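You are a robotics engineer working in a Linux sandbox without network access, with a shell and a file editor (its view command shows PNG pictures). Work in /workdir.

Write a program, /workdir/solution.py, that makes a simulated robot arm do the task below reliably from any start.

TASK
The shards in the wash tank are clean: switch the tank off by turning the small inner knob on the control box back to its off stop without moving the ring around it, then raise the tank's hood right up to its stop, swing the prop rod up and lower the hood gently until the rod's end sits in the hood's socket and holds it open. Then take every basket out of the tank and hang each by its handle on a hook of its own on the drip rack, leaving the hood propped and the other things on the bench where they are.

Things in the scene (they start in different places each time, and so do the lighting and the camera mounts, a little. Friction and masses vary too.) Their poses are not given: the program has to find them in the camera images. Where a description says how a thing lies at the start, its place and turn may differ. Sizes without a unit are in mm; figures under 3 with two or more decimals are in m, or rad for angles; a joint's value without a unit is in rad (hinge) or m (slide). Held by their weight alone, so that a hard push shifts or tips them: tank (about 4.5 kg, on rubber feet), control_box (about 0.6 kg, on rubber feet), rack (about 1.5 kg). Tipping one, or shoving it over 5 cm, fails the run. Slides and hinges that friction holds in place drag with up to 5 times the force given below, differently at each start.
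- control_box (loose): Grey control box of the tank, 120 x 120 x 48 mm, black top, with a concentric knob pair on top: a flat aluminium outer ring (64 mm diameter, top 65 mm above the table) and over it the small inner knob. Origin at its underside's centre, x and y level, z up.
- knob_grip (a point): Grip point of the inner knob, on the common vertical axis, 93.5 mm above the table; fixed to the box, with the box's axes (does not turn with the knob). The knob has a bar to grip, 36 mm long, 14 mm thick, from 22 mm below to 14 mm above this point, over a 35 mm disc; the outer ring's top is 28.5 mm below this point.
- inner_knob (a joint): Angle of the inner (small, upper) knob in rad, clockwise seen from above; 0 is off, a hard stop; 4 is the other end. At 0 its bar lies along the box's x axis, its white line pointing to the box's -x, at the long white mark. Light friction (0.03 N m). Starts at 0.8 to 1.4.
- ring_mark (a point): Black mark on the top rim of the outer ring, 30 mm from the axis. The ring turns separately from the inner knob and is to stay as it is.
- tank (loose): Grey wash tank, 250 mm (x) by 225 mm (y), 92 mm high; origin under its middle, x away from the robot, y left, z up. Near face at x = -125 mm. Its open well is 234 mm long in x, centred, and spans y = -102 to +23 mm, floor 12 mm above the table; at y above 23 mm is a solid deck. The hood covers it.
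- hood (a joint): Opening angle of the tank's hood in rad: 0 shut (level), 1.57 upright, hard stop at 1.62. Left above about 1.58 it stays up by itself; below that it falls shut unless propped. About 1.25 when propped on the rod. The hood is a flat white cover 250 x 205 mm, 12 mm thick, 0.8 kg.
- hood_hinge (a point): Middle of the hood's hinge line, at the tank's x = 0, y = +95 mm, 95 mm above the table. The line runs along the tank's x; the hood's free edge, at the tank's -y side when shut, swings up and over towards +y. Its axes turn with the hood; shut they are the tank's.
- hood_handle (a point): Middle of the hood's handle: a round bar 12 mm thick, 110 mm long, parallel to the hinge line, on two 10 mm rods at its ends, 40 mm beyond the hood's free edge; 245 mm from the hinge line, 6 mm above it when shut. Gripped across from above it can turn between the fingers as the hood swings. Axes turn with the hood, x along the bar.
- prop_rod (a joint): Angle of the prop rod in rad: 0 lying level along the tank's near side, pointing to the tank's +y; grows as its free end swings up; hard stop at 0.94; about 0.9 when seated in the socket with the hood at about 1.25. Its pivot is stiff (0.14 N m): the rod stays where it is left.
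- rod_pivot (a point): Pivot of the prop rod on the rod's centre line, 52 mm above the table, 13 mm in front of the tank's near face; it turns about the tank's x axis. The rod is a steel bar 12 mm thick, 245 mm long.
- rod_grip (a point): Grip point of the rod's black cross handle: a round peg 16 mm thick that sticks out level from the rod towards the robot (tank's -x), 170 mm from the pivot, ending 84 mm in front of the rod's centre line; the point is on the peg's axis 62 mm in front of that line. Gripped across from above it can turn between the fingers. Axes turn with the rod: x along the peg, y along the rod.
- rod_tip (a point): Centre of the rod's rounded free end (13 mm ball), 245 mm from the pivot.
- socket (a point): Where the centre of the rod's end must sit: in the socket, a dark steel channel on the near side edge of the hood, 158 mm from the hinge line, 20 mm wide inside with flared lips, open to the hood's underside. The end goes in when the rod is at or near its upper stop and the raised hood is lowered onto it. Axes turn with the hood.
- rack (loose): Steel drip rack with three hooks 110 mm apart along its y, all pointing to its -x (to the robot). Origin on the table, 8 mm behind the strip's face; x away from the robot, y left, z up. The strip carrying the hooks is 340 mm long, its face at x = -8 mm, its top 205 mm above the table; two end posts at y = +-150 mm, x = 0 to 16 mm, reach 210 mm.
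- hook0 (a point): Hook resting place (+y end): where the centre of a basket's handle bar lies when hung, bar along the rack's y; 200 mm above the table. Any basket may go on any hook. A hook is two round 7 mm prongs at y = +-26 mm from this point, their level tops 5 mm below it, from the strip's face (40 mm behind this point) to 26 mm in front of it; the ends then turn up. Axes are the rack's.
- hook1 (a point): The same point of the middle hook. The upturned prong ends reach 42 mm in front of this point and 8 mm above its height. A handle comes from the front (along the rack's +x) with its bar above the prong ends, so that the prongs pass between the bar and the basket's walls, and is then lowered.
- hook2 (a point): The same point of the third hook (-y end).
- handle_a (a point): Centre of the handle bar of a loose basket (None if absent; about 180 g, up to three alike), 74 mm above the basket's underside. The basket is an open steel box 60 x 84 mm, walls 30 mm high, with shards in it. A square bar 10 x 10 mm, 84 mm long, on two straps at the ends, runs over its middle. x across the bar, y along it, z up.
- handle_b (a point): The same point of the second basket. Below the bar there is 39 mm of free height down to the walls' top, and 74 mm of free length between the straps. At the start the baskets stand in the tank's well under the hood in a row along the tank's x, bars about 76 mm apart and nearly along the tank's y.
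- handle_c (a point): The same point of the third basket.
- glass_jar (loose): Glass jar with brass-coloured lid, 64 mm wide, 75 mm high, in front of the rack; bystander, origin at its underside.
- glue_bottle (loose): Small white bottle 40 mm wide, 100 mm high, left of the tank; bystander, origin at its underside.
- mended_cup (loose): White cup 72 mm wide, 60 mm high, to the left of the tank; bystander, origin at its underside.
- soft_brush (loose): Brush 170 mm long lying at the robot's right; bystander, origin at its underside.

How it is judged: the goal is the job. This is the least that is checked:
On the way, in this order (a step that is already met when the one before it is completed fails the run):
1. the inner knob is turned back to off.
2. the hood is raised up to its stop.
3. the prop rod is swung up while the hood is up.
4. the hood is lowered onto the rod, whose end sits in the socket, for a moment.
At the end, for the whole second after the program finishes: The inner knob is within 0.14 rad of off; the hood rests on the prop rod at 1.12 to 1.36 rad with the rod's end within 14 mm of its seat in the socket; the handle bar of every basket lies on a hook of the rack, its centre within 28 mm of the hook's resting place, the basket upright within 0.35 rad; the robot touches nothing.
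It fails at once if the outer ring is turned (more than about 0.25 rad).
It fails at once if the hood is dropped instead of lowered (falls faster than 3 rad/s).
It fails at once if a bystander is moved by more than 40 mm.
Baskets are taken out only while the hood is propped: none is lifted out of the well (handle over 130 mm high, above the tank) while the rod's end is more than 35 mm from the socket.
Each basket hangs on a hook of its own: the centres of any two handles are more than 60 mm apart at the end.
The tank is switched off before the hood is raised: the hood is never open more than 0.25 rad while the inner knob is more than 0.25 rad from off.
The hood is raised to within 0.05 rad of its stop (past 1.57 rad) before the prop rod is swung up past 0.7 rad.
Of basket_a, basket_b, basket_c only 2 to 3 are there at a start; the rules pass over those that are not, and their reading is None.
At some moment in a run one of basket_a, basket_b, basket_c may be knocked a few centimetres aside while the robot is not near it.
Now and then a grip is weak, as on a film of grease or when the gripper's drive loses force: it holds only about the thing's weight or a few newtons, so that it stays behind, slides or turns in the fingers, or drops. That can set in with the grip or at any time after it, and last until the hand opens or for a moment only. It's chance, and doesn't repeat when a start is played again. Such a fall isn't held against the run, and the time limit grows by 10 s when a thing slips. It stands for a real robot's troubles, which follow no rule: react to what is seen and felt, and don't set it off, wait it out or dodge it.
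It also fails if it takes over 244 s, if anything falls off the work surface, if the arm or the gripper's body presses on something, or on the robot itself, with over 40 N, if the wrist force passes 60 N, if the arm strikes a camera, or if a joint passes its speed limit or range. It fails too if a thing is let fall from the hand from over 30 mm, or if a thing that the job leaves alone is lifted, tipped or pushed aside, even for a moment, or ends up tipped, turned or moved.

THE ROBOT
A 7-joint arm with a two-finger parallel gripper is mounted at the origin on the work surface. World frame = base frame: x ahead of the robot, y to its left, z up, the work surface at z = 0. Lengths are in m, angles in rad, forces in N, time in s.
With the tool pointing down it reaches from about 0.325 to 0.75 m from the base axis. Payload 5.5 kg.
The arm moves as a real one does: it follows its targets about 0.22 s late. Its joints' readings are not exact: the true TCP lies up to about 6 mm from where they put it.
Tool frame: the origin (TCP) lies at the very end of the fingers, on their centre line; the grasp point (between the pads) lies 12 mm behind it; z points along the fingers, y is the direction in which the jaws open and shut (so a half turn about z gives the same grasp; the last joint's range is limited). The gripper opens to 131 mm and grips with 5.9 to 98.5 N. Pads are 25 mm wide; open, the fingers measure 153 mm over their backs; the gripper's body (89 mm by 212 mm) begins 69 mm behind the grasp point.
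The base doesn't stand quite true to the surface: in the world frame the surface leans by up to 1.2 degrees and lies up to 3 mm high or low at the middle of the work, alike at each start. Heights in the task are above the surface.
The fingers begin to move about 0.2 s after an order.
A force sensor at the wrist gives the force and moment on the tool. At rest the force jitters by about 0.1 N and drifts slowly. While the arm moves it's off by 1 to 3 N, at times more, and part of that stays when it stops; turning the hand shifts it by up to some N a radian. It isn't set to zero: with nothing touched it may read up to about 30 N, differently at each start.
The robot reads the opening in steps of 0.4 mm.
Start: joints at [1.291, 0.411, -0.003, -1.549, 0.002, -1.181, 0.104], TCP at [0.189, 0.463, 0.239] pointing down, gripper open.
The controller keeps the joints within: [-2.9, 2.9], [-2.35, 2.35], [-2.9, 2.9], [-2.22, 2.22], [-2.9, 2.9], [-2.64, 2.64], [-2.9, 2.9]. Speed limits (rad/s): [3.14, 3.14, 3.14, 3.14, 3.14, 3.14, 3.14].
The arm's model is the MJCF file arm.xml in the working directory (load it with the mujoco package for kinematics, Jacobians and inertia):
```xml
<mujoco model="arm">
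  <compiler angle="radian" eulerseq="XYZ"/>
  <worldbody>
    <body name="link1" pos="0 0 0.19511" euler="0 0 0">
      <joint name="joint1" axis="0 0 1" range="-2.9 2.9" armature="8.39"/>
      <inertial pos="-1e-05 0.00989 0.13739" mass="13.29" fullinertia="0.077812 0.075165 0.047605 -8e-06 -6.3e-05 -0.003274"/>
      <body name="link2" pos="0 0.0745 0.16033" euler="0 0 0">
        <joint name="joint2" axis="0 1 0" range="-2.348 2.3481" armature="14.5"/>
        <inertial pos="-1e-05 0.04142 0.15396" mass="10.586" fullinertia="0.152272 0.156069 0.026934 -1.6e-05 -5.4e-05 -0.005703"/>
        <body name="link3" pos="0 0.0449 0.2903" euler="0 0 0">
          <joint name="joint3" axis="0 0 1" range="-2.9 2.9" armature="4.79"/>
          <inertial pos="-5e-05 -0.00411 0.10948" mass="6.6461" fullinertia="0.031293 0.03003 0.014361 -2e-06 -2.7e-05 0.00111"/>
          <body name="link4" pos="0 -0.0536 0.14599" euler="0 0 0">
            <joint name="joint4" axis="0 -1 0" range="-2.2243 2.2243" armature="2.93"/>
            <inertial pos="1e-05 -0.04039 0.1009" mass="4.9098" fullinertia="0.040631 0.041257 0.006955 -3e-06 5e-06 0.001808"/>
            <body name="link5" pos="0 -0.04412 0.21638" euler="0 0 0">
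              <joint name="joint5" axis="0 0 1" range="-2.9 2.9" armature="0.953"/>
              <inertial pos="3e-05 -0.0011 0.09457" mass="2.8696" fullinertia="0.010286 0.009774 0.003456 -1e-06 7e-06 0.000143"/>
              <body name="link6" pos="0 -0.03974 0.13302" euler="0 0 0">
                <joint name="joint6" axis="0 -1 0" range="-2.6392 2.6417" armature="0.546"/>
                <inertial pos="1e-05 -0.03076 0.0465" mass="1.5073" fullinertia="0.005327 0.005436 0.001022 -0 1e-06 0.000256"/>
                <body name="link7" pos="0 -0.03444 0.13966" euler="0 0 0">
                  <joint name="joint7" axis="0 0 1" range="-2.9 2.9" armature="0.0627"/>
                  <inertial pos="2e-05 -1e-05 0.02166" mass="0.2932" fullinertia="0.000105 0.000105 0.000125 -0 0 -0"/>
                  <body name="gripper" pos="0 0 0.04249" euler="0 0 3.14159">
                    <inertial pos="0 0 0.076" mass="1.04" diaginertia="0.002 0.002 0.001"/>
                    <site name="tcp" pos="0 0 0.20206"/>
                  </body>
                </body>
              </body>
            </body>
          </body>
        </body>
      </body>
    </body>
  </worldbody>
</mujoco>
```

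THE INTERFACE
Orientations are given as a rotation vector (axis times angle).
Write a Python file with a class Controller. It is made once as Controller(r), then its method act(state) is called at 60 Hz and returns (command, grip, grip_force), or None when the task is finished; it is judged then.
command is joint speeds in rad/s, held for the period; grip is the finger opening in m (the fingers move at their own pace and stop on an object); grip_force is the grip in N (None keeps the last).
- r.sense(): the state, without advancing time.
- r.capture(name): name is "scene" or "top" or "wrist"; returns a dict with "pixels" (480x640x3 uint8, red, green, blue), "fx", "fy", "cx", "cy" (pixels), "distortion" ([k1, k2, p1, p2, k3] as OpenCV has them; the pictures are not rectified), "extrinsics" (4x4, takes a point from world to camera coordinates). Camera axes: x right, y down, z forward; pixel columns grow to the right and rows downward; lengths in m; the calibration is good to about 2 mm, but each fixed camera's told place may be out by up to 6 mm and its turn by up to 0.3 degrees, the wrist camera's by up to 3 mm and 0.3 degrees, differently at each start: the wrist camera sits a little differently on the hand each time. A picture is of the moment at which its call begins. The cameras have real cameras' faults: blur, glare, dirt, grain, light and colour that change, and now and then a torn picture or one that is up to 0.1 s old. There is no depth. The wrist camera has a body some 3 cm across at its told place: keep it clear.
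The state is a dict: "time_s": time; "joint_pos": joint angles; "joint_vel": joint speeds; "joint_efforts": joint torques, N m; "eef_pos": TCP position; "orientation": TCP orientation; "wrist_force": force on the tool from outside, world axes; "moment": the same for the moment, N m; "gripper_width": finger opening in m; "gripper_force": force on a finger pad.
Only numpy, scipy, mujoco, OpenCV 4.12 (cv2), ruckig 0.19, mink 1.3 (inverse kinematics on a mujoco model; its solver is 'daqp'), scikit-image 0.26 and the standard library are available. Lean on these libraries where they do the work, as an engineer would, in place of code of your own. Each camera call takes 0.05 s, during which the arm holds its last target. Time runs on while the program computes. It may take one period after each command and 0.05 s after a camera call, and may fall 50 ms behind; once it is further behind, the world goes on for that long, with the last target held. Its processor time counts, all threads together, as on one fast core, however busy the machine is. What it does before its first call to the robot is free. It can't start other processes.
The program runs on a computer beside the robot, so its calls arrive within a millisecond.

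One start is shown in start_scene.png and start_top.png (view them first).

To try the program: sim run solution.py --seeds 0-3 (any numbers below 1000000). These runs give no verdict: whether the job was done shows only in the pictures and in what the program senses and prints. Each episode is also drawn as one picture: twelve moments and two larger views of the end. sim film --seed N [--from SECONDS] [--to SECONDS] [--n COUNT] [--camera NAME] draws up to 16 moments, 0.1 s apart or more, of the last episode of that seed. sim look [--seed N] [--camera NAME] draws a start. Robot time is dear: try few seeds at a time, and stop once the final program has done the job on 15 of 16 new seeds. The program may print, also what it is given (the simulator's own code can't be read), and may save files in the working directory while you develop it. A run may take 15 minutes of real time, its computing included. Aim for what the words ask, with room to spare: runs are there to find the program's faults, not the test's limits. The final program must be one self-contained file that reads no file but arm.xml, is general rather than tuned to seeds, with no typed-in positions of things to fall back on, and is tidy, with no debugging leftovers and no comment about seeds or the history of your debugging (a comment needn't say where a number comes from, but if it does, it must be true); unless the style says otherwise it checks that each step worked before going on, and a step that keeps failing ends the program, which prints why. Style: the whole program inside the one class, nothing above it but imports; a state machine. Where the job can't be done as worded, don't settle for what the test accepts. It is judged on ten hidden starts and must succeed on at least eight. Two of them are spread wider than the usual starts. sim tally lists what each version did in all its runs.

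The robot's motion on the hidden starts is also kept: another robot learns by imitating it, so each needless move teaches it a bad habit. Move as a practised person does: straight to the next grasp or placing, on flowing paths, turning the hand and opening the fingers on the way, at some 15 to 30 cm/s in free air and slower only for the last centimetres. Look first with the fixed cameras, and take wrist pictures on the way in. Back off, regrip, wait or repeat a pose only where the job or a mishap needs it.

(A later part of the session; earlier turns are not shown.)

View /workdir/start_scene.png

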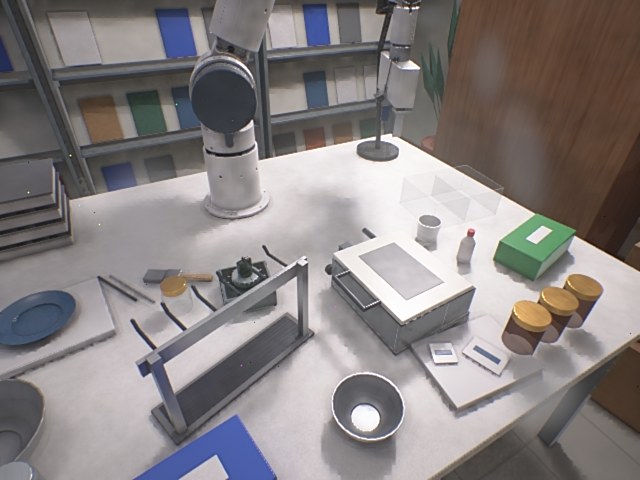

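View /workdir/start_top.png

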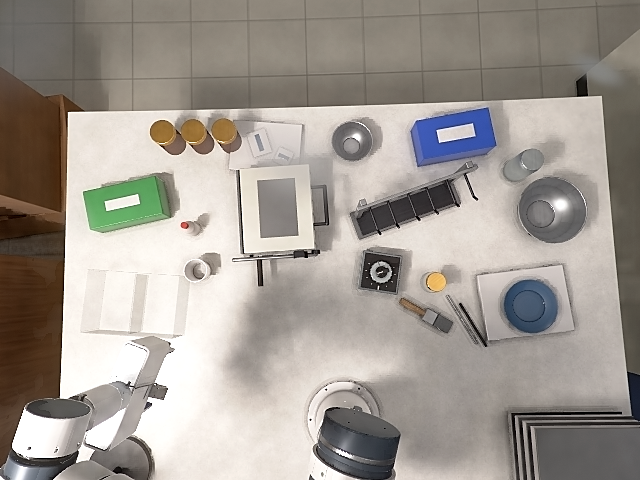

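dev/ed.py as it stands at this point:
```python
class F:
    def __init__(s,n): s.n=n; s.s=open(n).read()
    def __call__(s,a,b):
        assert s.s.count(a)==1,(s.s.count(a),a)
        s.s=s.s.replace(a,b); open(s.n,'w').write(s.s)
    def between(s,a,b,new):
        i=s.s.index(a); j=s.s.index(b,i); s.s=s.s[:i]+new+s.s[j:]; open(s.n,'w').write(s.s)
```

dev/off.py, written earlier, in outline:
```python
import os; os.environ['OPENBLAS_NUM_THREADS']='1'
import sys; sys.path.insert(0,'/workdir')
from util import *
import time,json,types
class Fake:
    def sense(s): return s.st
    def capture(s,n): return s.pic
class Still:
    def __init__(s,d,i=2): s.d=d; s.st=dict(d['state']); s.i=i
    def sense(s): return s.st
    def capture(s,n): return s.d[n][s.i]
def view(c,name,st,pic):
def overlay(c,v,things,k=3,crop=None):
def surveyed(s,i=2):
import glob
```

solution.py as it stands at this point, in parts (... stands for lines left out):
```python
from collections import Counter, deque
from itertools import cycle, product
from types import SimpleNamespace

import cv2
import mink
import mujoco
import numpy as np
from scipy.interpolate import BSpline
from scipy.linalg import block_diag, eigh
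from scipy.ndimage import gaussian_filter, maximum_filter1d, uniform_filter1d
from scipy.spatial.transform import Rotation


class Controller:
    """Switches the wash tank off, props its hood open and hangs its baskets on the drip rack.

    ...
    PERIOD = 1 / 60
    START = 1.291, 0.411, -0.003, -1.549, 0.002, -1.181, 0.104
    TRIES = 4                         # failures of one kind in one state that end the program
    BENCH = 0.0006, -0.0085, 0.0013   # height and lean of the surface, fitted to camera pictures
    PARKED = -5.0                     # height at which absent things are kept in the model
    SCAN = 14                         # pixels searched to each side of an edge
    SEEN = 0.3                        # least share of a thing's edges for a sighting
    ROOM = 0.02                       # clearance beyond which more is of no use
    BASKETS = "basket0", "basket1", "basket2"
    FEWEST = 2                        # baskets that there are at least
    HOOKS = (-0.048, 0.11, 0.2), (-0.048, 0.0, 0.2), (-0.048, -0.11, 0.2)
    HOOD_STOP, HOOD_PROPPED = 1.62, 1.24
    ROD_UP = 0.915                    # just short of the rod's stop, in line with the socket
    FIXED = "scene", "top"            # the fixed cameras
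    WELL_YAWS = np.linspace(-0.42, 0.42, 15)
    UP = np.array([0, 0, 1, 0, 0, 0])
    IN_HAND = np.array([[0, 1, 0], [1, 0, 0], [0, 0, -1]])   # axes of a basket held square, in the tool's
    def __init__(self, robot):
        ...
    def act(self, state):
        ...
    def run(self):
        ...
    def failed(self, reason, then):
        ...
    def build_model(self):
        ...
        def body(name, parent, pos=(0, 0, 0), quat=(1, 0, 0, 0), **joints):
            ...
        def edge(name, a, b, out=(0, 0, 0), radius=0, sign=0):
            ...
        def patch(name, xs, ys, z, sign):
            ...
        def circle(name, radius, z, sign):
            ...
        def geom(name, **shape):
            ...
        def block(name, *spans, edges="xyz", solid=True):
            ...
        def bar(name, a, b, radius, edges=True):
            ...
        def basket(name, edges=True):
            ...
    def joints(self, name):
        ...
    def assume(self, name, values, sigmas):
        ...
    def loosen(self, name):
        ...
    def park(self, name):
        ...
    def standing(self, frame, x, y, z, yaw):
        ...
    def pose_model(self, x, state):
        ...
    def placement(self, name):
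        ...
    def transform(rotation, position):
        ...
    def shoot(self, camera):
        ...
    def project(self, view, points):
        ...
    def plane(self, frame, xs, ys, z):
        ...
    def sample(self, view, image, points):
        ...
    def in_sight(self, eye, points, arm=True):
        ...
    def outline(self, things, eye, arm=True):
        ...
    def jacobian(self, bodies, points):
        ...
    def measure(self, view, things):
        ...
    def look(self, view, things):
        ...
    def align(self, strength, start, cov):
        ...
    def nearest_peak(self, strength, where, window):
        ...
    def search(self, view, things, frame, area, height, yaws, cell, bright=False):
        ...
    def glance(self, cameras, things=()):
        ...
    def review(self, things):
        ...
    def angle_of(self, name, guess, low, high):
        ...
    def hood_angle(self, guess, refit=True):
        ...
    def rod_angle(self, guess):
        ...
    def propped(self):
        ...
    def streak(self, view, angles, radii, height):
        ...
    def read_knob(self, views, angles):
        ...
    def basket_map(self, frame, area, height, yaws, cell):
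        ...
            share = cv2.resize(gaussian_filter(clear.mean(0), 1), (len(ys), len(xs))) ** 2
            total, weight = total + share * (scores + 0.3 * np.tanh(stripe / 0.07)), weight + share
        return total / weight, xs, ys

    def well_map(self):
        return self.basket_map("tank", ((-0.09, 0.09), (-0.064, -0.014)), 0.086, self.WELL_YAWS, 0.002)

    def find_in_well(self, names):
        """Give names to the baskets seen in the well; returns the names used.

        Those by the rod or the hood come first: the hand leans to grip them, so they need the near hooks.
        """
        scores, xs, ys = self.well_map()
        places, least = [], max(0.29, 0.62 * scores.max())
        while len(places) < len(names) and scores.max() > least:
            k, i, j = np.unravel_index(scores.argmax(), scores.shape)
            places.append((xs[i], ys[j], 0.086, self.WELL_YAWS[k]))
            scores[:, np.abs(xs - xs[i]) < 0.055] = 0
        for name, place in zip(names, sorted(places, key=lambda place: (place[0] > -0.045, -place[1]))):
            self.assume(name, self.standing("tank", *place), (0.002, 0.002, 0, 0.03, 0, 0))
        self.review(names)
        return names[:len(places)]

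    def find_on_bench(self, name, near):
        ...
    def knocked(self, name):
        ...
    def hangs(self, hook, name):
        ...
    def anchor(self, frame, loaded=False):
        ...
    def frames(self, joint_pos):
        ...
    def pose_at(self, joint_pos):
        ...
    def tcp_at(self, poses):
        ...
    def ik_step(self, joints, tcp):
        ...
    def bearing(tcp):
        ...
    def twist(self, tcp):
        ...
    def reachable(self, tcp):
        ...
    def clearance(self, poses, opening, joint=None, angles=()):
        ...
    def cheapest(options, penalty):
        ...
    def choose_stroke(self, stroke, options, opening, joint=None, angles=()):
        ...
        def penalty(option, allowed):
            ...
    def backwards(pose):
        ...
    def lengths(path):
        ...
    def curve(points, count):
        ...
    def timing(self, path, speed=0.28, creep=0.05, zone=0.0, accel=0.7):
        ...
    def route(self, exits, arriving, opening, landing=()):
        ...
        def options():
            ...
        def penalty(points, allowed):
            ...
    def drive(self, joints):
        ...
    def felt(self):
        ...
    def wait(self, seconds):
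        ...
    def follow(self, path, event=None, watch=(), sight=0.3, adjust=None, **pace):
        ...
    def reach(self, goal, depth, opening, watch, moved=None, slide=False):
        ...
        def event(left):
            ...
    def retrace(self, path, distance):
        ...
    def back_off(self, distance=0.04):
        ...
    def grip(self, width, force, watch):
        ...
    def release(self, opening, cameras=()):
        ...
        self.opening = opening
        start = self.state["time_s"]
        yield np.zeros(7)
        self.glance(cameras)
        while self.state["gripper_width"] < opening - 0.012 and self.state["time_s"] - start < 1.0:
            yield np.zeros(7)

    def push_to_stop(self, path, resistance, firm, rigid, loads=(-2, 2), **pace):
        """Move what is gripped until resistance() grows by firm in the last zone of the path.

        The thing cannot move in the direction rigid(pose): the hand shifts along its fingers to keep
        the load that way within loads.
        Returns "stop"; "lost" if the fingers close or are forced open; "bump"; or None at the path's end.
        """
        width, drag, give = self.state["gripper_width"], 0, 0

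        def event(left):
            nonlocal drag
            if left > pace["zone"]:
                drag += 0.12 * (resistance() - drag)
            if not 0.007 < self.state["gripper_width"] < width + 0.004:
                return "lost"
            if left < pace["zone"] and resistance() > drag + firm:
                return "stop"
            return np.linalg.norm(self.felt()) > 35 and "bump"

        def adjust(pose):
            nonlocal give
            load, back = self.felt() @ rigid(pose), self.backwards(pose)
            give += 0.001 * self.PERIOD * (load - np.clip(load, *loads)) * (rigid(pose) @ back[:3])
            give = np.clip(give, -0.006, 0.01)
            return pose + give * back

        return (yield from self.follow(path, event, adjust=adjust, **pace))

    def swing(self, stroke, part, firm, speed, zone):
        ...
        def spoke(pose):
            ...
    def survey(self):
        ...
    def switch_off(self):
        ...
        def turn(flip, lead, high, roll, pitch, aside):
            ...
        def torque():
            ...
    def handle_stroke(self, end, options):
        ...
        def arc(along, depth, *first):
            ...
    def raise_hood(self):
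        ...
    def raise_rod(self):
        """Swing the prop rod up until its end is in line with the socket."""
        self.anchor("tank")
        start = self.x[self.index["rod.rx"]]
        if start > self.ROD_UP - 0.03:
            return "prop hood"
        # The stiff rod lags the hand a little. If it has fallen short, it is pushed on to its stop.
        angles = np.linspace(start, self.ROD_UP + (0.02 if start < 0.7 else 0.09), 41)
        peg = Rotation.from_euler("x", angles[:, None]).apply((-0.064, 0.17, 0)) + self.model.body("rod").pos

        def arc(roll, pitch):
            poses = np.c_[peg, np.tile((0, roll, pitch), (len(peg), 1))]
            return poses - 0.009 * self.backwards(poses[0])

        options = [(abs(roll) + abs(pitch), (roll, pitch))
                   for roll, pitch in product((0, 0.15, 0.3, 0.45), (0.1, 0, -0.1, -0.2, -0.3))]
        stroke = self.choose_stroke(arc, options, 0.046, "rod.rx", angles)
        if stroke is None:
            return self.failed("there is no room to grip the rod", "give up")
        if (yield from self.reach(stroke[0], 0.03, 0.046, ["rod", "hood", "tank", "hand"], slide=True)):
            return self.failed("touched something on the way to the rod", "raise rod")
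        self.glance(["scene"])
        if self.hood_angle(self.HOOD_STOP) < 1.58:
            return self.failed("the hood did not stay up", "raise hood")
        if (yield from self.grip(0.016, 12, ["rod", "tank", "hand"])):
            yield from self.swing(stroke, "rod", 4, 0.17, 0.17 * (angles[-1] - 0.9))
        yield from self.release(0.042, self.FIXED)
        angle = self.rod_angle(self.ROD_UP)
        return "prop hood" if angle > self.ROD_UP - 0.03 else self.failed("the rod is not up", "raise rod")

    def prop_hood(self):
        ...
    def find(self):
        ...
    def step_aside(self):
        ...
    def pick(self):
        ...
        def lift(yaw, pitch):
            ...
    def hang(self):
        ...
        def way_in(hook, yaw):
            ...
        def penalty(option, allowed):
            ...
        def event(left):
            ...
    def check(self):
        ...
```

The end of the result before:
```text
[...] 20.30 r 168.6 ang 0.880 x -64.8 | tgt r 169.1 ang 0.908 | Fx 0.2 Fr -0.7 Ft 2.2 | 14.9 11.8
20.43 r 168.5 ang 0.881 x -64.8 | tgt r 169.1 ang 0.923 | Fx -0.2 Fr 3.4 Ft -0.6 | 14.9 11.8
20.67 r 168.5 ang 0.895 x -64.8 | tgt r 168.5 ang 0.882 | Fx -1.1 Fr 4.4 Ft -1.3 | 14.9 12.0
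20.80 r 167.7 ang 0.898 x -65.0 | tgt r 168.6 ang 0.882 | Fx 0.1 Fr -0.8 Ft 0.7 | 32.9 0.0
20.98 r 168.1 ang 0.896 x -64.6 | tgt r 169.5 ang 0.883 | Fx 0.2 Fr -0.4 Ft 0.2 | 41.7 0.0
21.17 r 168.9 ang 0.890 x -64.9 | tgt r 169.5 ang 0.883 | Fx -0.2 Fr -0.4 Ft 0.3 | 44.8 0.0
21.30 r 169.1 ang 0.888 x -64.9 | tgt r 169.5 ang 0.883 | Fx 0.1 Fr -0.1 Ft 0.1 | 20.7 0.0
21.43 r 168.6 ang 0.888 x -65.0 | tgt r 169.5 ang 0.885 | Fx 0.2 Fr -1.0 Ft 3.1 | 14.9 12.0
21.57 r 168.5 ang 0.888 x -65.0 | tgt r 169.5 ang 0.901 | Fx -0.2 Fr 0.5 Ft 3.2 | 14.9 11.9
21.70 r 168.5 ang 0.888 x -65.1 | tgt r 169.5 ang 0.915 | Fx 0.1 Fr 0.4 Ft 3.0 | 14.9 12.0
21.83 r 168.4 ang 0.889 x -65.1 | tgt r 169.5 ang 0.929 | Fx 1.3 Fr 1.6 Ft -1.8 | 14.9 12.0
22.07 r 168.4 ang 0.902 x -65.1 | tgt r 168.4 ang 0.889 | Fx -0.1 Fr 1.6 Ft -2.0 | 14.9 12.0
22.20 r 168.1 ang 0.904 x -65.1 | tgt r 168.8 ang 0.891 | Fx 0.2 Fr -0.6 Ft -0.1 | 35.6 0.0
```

```bash
cd /workdir/dev && cp src.py src_v1.py && python - <<'E'
from ed import F
f=F('src.py')
f("maximum_filter1d, uniform_filter1d","maximum_filter1d, uniform_filter, uniform_filter1d")
f('''    def find_in_well(self, names):''','''    def texture(self, view, xs, ys):
        """Bonus for each place in the well that looks busy from above, as baskets do and the bare floor does not."""
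        self.pose_model(self.x, view.state)
        points = self.plane("tank", *(np.pad(v, 14, "reflect", reflect_type="odd") for v in (xs, ys)), 0.04)
        slope = np.hypot(*np.gradient(np.log(self.sample(view, view.grey, points) + 0.1)))
        coarse = points[::3, ::3]
        clear = self.in_sight(self.placement(view.camera)[:3, 3], coarse.reshape(-1, 3)).reshape(coarse.shape[:2])
        busy = np.minimum(slope, 0.15) * cv2.resize(clear.astype(float), slope.shape[::-1])
        return 3.5 * np.maximum(uniform_filter(busy, (21, 29))[14:-14, 14:-14] - 0.04, 0)

    def find_in_well(self, names):''')
f('''        places, least = [], max(0.29, 0.62 * scores.max())
        while len(places) < len(names) and scores.max() > least:
''','''        scores += self.texture(self.views[self.FIXED.index("top")], xs, ys)
        places = []
        while len(places) < len(names) and scores.max() > 0.36:
''')
f.between('    def push_to_stop(','        width, drag, give','''    def push_to_stop(self, path, resistance, firm, rigid, loads=(-2, 2), most=np.inf, spare=0, **pace):
        """Move what is gripped until resistance() grows by firm in the last zone of the path.

        It also stops once that passes most, or the arm, which lags, is within spare of the path's end.
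        The thing cannot move in the direction rigid(pose): the hand shifts along its fingers to keep
        the load that way within loads.
        Returns "stop"; "lost" if the fingers close or are forced open; "bump"; or None at the path's end.
        """
''')
f('''            if resisting > most or (near and resisting > drag + firm):
''','''            arrived = np.linalg.norm(self.pose_at(self.state["joint_pos"])[:3] - path[-1, :3]) < spare
            if arrived or resisting > most or (near and resisting > drag + firm):
''')
f('''        if start > self.ROD_UP - 0.03:
            return "prop hood"
        # The stiff rod lags the hand a little. If it has fallen short, it is pushed on to its stop.
        angles = np.linspace(start, self.ROD_UP + (0.012 if start < 0.7 else 0.09), 41)
''','''        if start > self.ROD_UP - 0.035:
            return "prop hood"
        # The stroke has 0.07 rad to spare. A rod that has fallen short once is taken a little further.
        angles = np.linspace(start, self.ROD_UP + 0.07 + 0.015 * (start > 0.7), 41)
''')
f('''self.swing(stroke, "rod", 4, most=12, speed=0.17, zone=0.17 * (angles[-1] - 0.9))''','''self.swing(stroke, "rod", 8, most=12, spare=0.07 * 0.17, speed=0.17, zone=0.009)''')
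f('''if angle > self.ROD_UP - 0.03 else''','''if angle > self.ROD_UP - 0.035 else''')
E
cat > t39.py <<'E'
from off import *
c=Controller(Fake())
for s in sorted(os.listdir('dev/runs')):
  if not s.isdigit(): continue
  A,P=readrun(s); c.state=A[0][1]
  for k,(p,q) in enumerate(zip(P[:-2],P[1:-1])):
    if (p[1],q[1])!=('scene','top') or p[6]!='find' or p[4].shape!=c.x.shape: continue
    c.x=P[k+2][4].copy(); c.cov=P[k+2][5].astype(float); c.views=[view(c,u[1],u[2],u[3]) for u in (p,q)]
    for n in c.BASKETS: c.park(n)
    print('%4s %4.1f'%(s,p[2]['time_s']),end=' '); c.find_in_well(list(c.BASKETS))
t=time.process_time(); sc,xs,ys=c.well_map(); t1=time.process_time(); c.texture(c.views[1],xs,ys); print(t1-t,time.process_time()-t1)
E
python t39.py > b2.txt;  paste <(grep -v "^ 311" b2.txt| awk '{printf "%-100s\n",$0}') <(sed 's/ b[-0-9.]* sd[0-9.]*//g' b0.txt | cut -c10-); grep "^ 311" b2.txt
```

```text
 100 24.3 (0.80 -0.076 -0.034 0.00) (0.69 0.036 -0.024 0.00) next 0.14                              	  (0.58 x  36 y-22) (0.52 x -76 y-34) (0.13 x -20 y-20)
 100 31.8 (0.81 0.034 -0.018 0.00) next 0.18                                                        	  (0.53 x  34 y-18) (0.18 x -68 y-64) (0.10 x  90 y-22)
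 100 39.3 next 0.17                                                                                 	  (0.17 x -68 y-64) (0.16 x  58 y-64) (0.11 x   2 y-64)
 101 24.0 (0.96 -0.002 -0.040 0.00) (0.82 -0.078 -0.048 0.00) (0.63 0.074 -0.040 0.00) next 0.00    	  (0.70 x  -2 y-40) (0.63 x  74 y-40) (0.57 x -78 y-48)
 101 31.4 (0.95 0.074 -0.040 -0.06) (0.89 -0.002 -0.040 0.00) next 0.16                             	  (0.68 x  74 y-40) (0.65 x  -2 y-40) (0.16 x -60 y-14)
 101 39.0 (0.86 -0.002 -0.040 0.00) next 0.18                                                       	  (0.61 x  -2 y-40) (0.18 x  58 y-50) (0.17 x -90 y-46)
 101 47.3 next 0.12                                                                                 	  (0.12 x -90 y-48) (0.10 x  48 y-54) (0.09 x -28 y-16)
 102 23.9 (0.69 -0.076 -0.046 0.00) (0.43 0.082 -0.026 0.06) next 0.12                              	  (0.43 x  82 y-26) (0.41 x -76 y-46) (0.12 x  14 y-14)
 102 32.7 (0.77 0.084 -0.024 -0.06) next 0.13                                                       	  (0.48 x  84 y-24) (0.13 x  28 y-14) (0.11 x -36 y-14)
 102 42.7 next 0.13                                                                                 	  (0.13 x  68 y-14) (0.10 x -24 y-14) (0.10 x -90 y-42)
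 103 25.1 (0.82 0.014 -0.064 0.00) (0.80 -0.080 -0.046 -0.06) (0.64 0.074 -0.046 0.00) next 0.00    	  (0.64 x  74 y-46) (0.55 x  14 y-64) (0.55 x -80 y-46)
 103 32.9 (0.95 0.076 -0.048 0.00) (0.86 0.014 -0.064 0.00) next 0.18                               	  (0.70 x  74 y-48) (0.59 x  14 y-64) (0.18 x -74 y-64)
 103 40.5 (0.91 0.006 -0.064 0.00) next 0.15                                                        	  (0.63 x   6 y-64) (0.15 x  88 y-64) (0.15 x -66 y-64)
 103 48.4 next 0.18                                                                                 	  (0.18 x  44 y-64) (0.17 x -38 y-64)
 104 26.7 (0.63 -0.034 -0.056 0.00) (0.56 0.074 -0.042 0.00) next 0.15                              	  (0.56 x  74 y-42) (0.36 x -34 y-56) (0.15 x -90 y-36)
 104 28.3 (0.57 0.074 -0.042 0.00) (0.48 -0.034 -0.058 0.00) next 0.11                              	  (0.57 x  74 y-42) (0.32 x -34 y-58) (0.11 x -90 y-36)
 104 37.0 (0.62 -0.034 -0.056 0.00) next 0.14                                                       	  (0.36 x -34 y-56) (0.14 x  40 y-46) (0.13 x -90 y-36)
 104 40.2 next 0.21                                                                                 	  (0.21 x -38 y-36) (0.18 x  26 y-60) (0.10 x  82 y-14)
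 104 41.2 next 0.34                                                                                 	  (0.34 x -36 y-58) (0.19 x  26 y-62) (0.11 x  84 y-20)
 104 47.9 next 0.10                                                                                 	  (0.10 x -88 y-36) (0.09 x  72 y-36) (0.07 x  -8 y-48)
  12 25.4 (0.94 0.020 -0.040 0.00) (0.90 -0.050 -0.042 0.06) (0.51 0.080 -0.044 0.06) next 0.00     	  (0.66 x  20 y-40) (0.64 x -50 y-42) (0.51 x  80 y-44)
  12 30.1 (0.60 -0.056 -0.040 0.00) (0.54 0.018 -0.038 0.06) (0.54 0.080 -0.044 0.06) next 0.00     	  (0.60 x -56 y-40) (0.54 x  18 y-38) (0.54 x  80 y-44)
  12 34.4 (0.94 0.082 -0.044 0.06) (0.91 0.020 -0.040 0.00) next 0.08                               	  (0.66 x  82 y-44) (0.63 x  20 y-40) (0.08 x -38 y-46)
  12 36.3 (0.94 0.082 -0.044 0.06) (0.91 0.020 -0.040 0.00) next 0.08                               	  (0.66 x  80 y-44) (0.63 x  20 y-40) (0.08 x -36 y-30)
  12 38.2 (0.93 0.082 -0.044 0.06) (0.91 0.020 -0.040 0.00) next 0.11                               	  (0.65 x  82 y-44) (0.63 x  20 y-40) (0.11 x -40 y-42)
  15 24.0 (0.98 -0.002 -0.024 -0.06) (0.58 0.074 -0.044 0.00) next 0.15                             	  (0.72 x  -2 y-24) (0.58 x  74 y-44) (0.15 x -80 y-18)
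  15 31.9 (0.72 0.082 -0.058 0.00) next 0.16                                                        	  (0.43 x  82 y-58) (0.16 x  26 y-20) (0.14 x -82 y-18)
  15 40.1 next 0.13                                                                                 	  (0.13 x  64 y-16) (0.13 x -82 y-18) (0.09 x -22 y-16)
  18 25.9 (0.88 -0.078 -0.032 0.00) (0.85 -0.020 -0.058 -0.06) (0.55 0.072 -0.030 0.06) next 0.00   	  (0.64 x -78 y-32) (0.60 x -20 y-58) (0.55 x  72 y-30)
  18 26.1 (0.88 -0.078 -0.032 0.00) (0.85 -0.020 -0.058 -0.06) (0.56 0.072 -0.030 0.06) next 0.00   	  (0.64 x -78 y-32) (0.60 x -20 y-58) (0.56 x  72 y-30)
  18 26.2 (0.89 -0.078 -0.032 0.00) (0.85 -0.020 -0.058 -0.06) (0.56 0.072 -0.030 0.06) next 0.00   	  (0.65 x -78 y-32) (0.60 x -20 y-58) (0.56 x  72 y-30)
   2 24.7 (0.81 -0.078 -0.034 0.00) (0.79 0.002 -0.034 0.06) (0.58 0.074 -0.038 0.06) next 0.00     	  (0.58 x  74 y-38) (0.55 x -78 y-34) (0.51 x   2 y-34)
   2 32.4 (0.93 0.074 -0.038 0.00) (0.79 0.004 -0.032 0.00) next 0.26                               	  (0.63 x  74 y-38) (0.54 x   4 y-32) (0.21 x -54 y-14)
   2 40.4 (0.92 0.074 -0.038 0.06) next 0.16                                                        	  (0.63 x  74 y-38) (0.14 x -42 y-14) (0.12 x  16 y-24)
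   2 49.1 next 0.23                                                                                 	  (0.18 x  72 y-18) (0.12 x -66 y-36) (0.08 x  -8 y-14)
  20 26.6 (0.93 0.004 -0.050 0.00) (0.81 -0.078 -0.050 0.06) next 0.20                              	  (0.69 x   4 y-50) (0.55 x -78 y-50) (0.20 x  68 y-48)
  20 34.2 (0.86 0.004 -0.052 0.00) next 0.20                                                        	  (0.61 x   4 y-50) (0.20 x -62 y-42) (0.17 x  64 y-52)
  20 41.8 next 0.14                                                                                 	  (0.14 x -84 y-38) (0.12 x  68 y-26) (0.11 x -14 y-36)
 209 25.3 (0.78 0.002 -0.042 0.00) (0.75 -0.080 -0.038 0.00) next 0.17                              	  (0.51 x   2 y-42) (0.45 x -80 y-38) (0.14 x  64 y-60)
 209 30.0 (0.67 0.002 -0.042 0.00) (0.47 -0.080 -0.032 0.00) next 0.16                              	  (0.49 x   2 y-42) (0.39 x -80 y-34) (0.12 x  64 y-62)
 209 36.5 (0.78 0.002 -0.042 -0.06) next 0.18                                                       	  (0.50 x   2 y-42) (0.16 x -72 y-58) (0.13 x  64 y-50)
 209 45.1 next 0.18                                                                                 	  (0.15 x -82 y-56) (0.12 x  48 y-50) (0.09 x -26 y-60)
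  22 25.4 (0.90 0.000 -0.046 -0.06) (0.80 -0.076 -0.028 0.00) next 0.33                             	  (0.64 x   0 y-46) (0.57 x -76 y-28) (0.33 x  62 y-60)
  22 32.9 (0.83 0.000 -0.046 0.06) next 0.21                                                        	  (0.58 x   0 y-46) (0.21 x  62 y-44) (0.16 x -70 y-64)
  22 40.0 next 0.16                                                                                 	  (0.16 x   6 y-64) (0.15 x -66 y-64) (0.09 x  62 y-16)
  22 41.1 next 0.16                                                                                 	  (0.16 x -66 y-64) (0.16 x  12 y-64) (0.05 x  68 y-28)
  22 42.2 next 0.15                                                                                 	  (0.15 x  54 y-64) (0.14 x -64 y-64) (0.14 x  -6 y-64)
  22 43.2 next 0.16                                                                                 	  (0.16 x  14 y-64) (0.15 x -64 y-64) (0.07 x  90 y-44)
 234 23.8 (0.89 -0.006 -0.026 0.00) (0.86 -0.080 -0.034 0.00) (0.55 0.080 -0.040 0.00) next 0.00    	  (0.60 x  -6 y-26) (0.56 x -80 y-34) (0.55 x  80 y-40)
 234 23.9 (0.88 -0.006 -0.026 0.00) (0.84 -0.080 -0.034 0.00) (0.57 0.078 -0.040 0.00) next 0.00    	  (0.59 x  -6 y-26) (0.57 x  78 y-40) (0.55 x -80 y-34)
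 234 24.1 (0.88 -0.006 -0.026 0.00) (0.86 -0.080 -0.034 0.00) (0.57 0.080 -0.040 0.00) next 0.00    	  (0.59 x  -6 y-26) (0.57 x  80 y-40) (0.56 x -80 y-34)
 246 24.8 (1.04 -0.072 -0.036 -0.06) (0.96 0.000 -0.034 -0.06) next 0.22                            	  (0.72 x -72 y-36) (0.67 x   0 y-36) (0.22 x  56 y-46)
 246 32.5 (0.89 0.000 -0.036 0.00) next 0.22                                                        	  (0.59 x   0 y-36) (0.19 x -76 y-64) (0.19 x  62 y-42)
 246 40.4 next 0.23                                                                                 	  (0.22 x  60 y-54) (0.18 x -72 y-50) (0.16 x -14 y-46)
   3 25.1 (0.86 -0.078 -0.036 0.06) (0.84 -0.002 -0.034 0.00) (0.66 0.072 -0.024 0.00) next 0.00    	  (0.66 x  72 y-24) (0.61 x -76 y-36) (0.58 x  -2 y-34)
   3 30.0 (0.75 0.070 -0.018 0.00) (0.61 0.000 -0.036 0.00) (0.58 -0.080 -0.032 0.12) next 0.00     	  (0.61 x   0 y-36) (0.58 x -80 y-32) (0.54 x  70 y-18)
   3 34.4 (0.86 0.070 -0.018 0.00) (0.84 -0.002 -0.034 0.00) next 0.13                              	  (0.59 x  -2 y-34) (0.59 x  70 y-18) (0.13 x -72 y-44)
   3 36.5 (0.86 0.070 -0.018 0.00) (0.84 -0.002 -0.034 0.00) next 0.11                              	  (0.59 x  70 y-18) (0.58 x  -2 y-34) (0.11 x -68 y-44)
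   3 39.1 (0.79 0.070 -0.018 0.00) (0.60 0.000 -0.038 0.06) next 0.11                               	  (0.60 x   0 y-38) (0.56 x  70 y-18) (0.11 x -64 y-16)
   8 25.2 (0.88 0.000 -0.020 0.00) (0.74 -0.080 -0.044 0.00) next 0.29                              	  (0.62 x   0 y-20) (0.52 x -80 y-44) (0.29 x  58 y-44)
   8 30.1 (0.86 -0.002 -0.016 -0.06) (0.55 -0.080 -0.044 0.00) next 0.24                            	  (0.59 x  -2 y-16) (0.53 x -78 y-46) (0.24 x  64 y-64)
   8 34.4 (0.87 0.002 -0.020 0.00) next 0.22                                                        	  (0.60 x   2 y-20) (0.22 x  60 y-34) (0.21 x -60 y-36)
   8 40.2 (0.87 0.002 -0.020 0.00) next 0.21                                                        	  (0.60 x   2 y-20) (0.21 x -58 y-36) (0.19 x  60 y-14)
   8 46.1 next 0.13                                                                                 	  (0.13 x  90 y-14) (0.12 x -62 y-54) (0.09 x  34 y-14)
   8 48.1 next 0.11                                                                                 	  (0.11 x -62 y-54) (0.11 x  36 y-14)
   8 50.7 next 0.14                                                                                 	  (0.14 x  60 y-16) (0.12 x -60 y-52) (0.09 x   4 y-14)
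0.017864703999999954 0.0012130410000001923                                                          	
 311 27.1 (0.81 -0.006 -0.026 0.00) (0.58 -0.078 -0.048 0.00) next 0.15
 311 34.8 (0.50 -0.088 -0.060 0.00) next 0.12
 311 35.8 (0.55 -0.088 -0.060 0.00) next 0.10
 311 36.8 (0.58 -0.088 -0.060 0.00) next 0.10
 311 44.6 next 0.10
```

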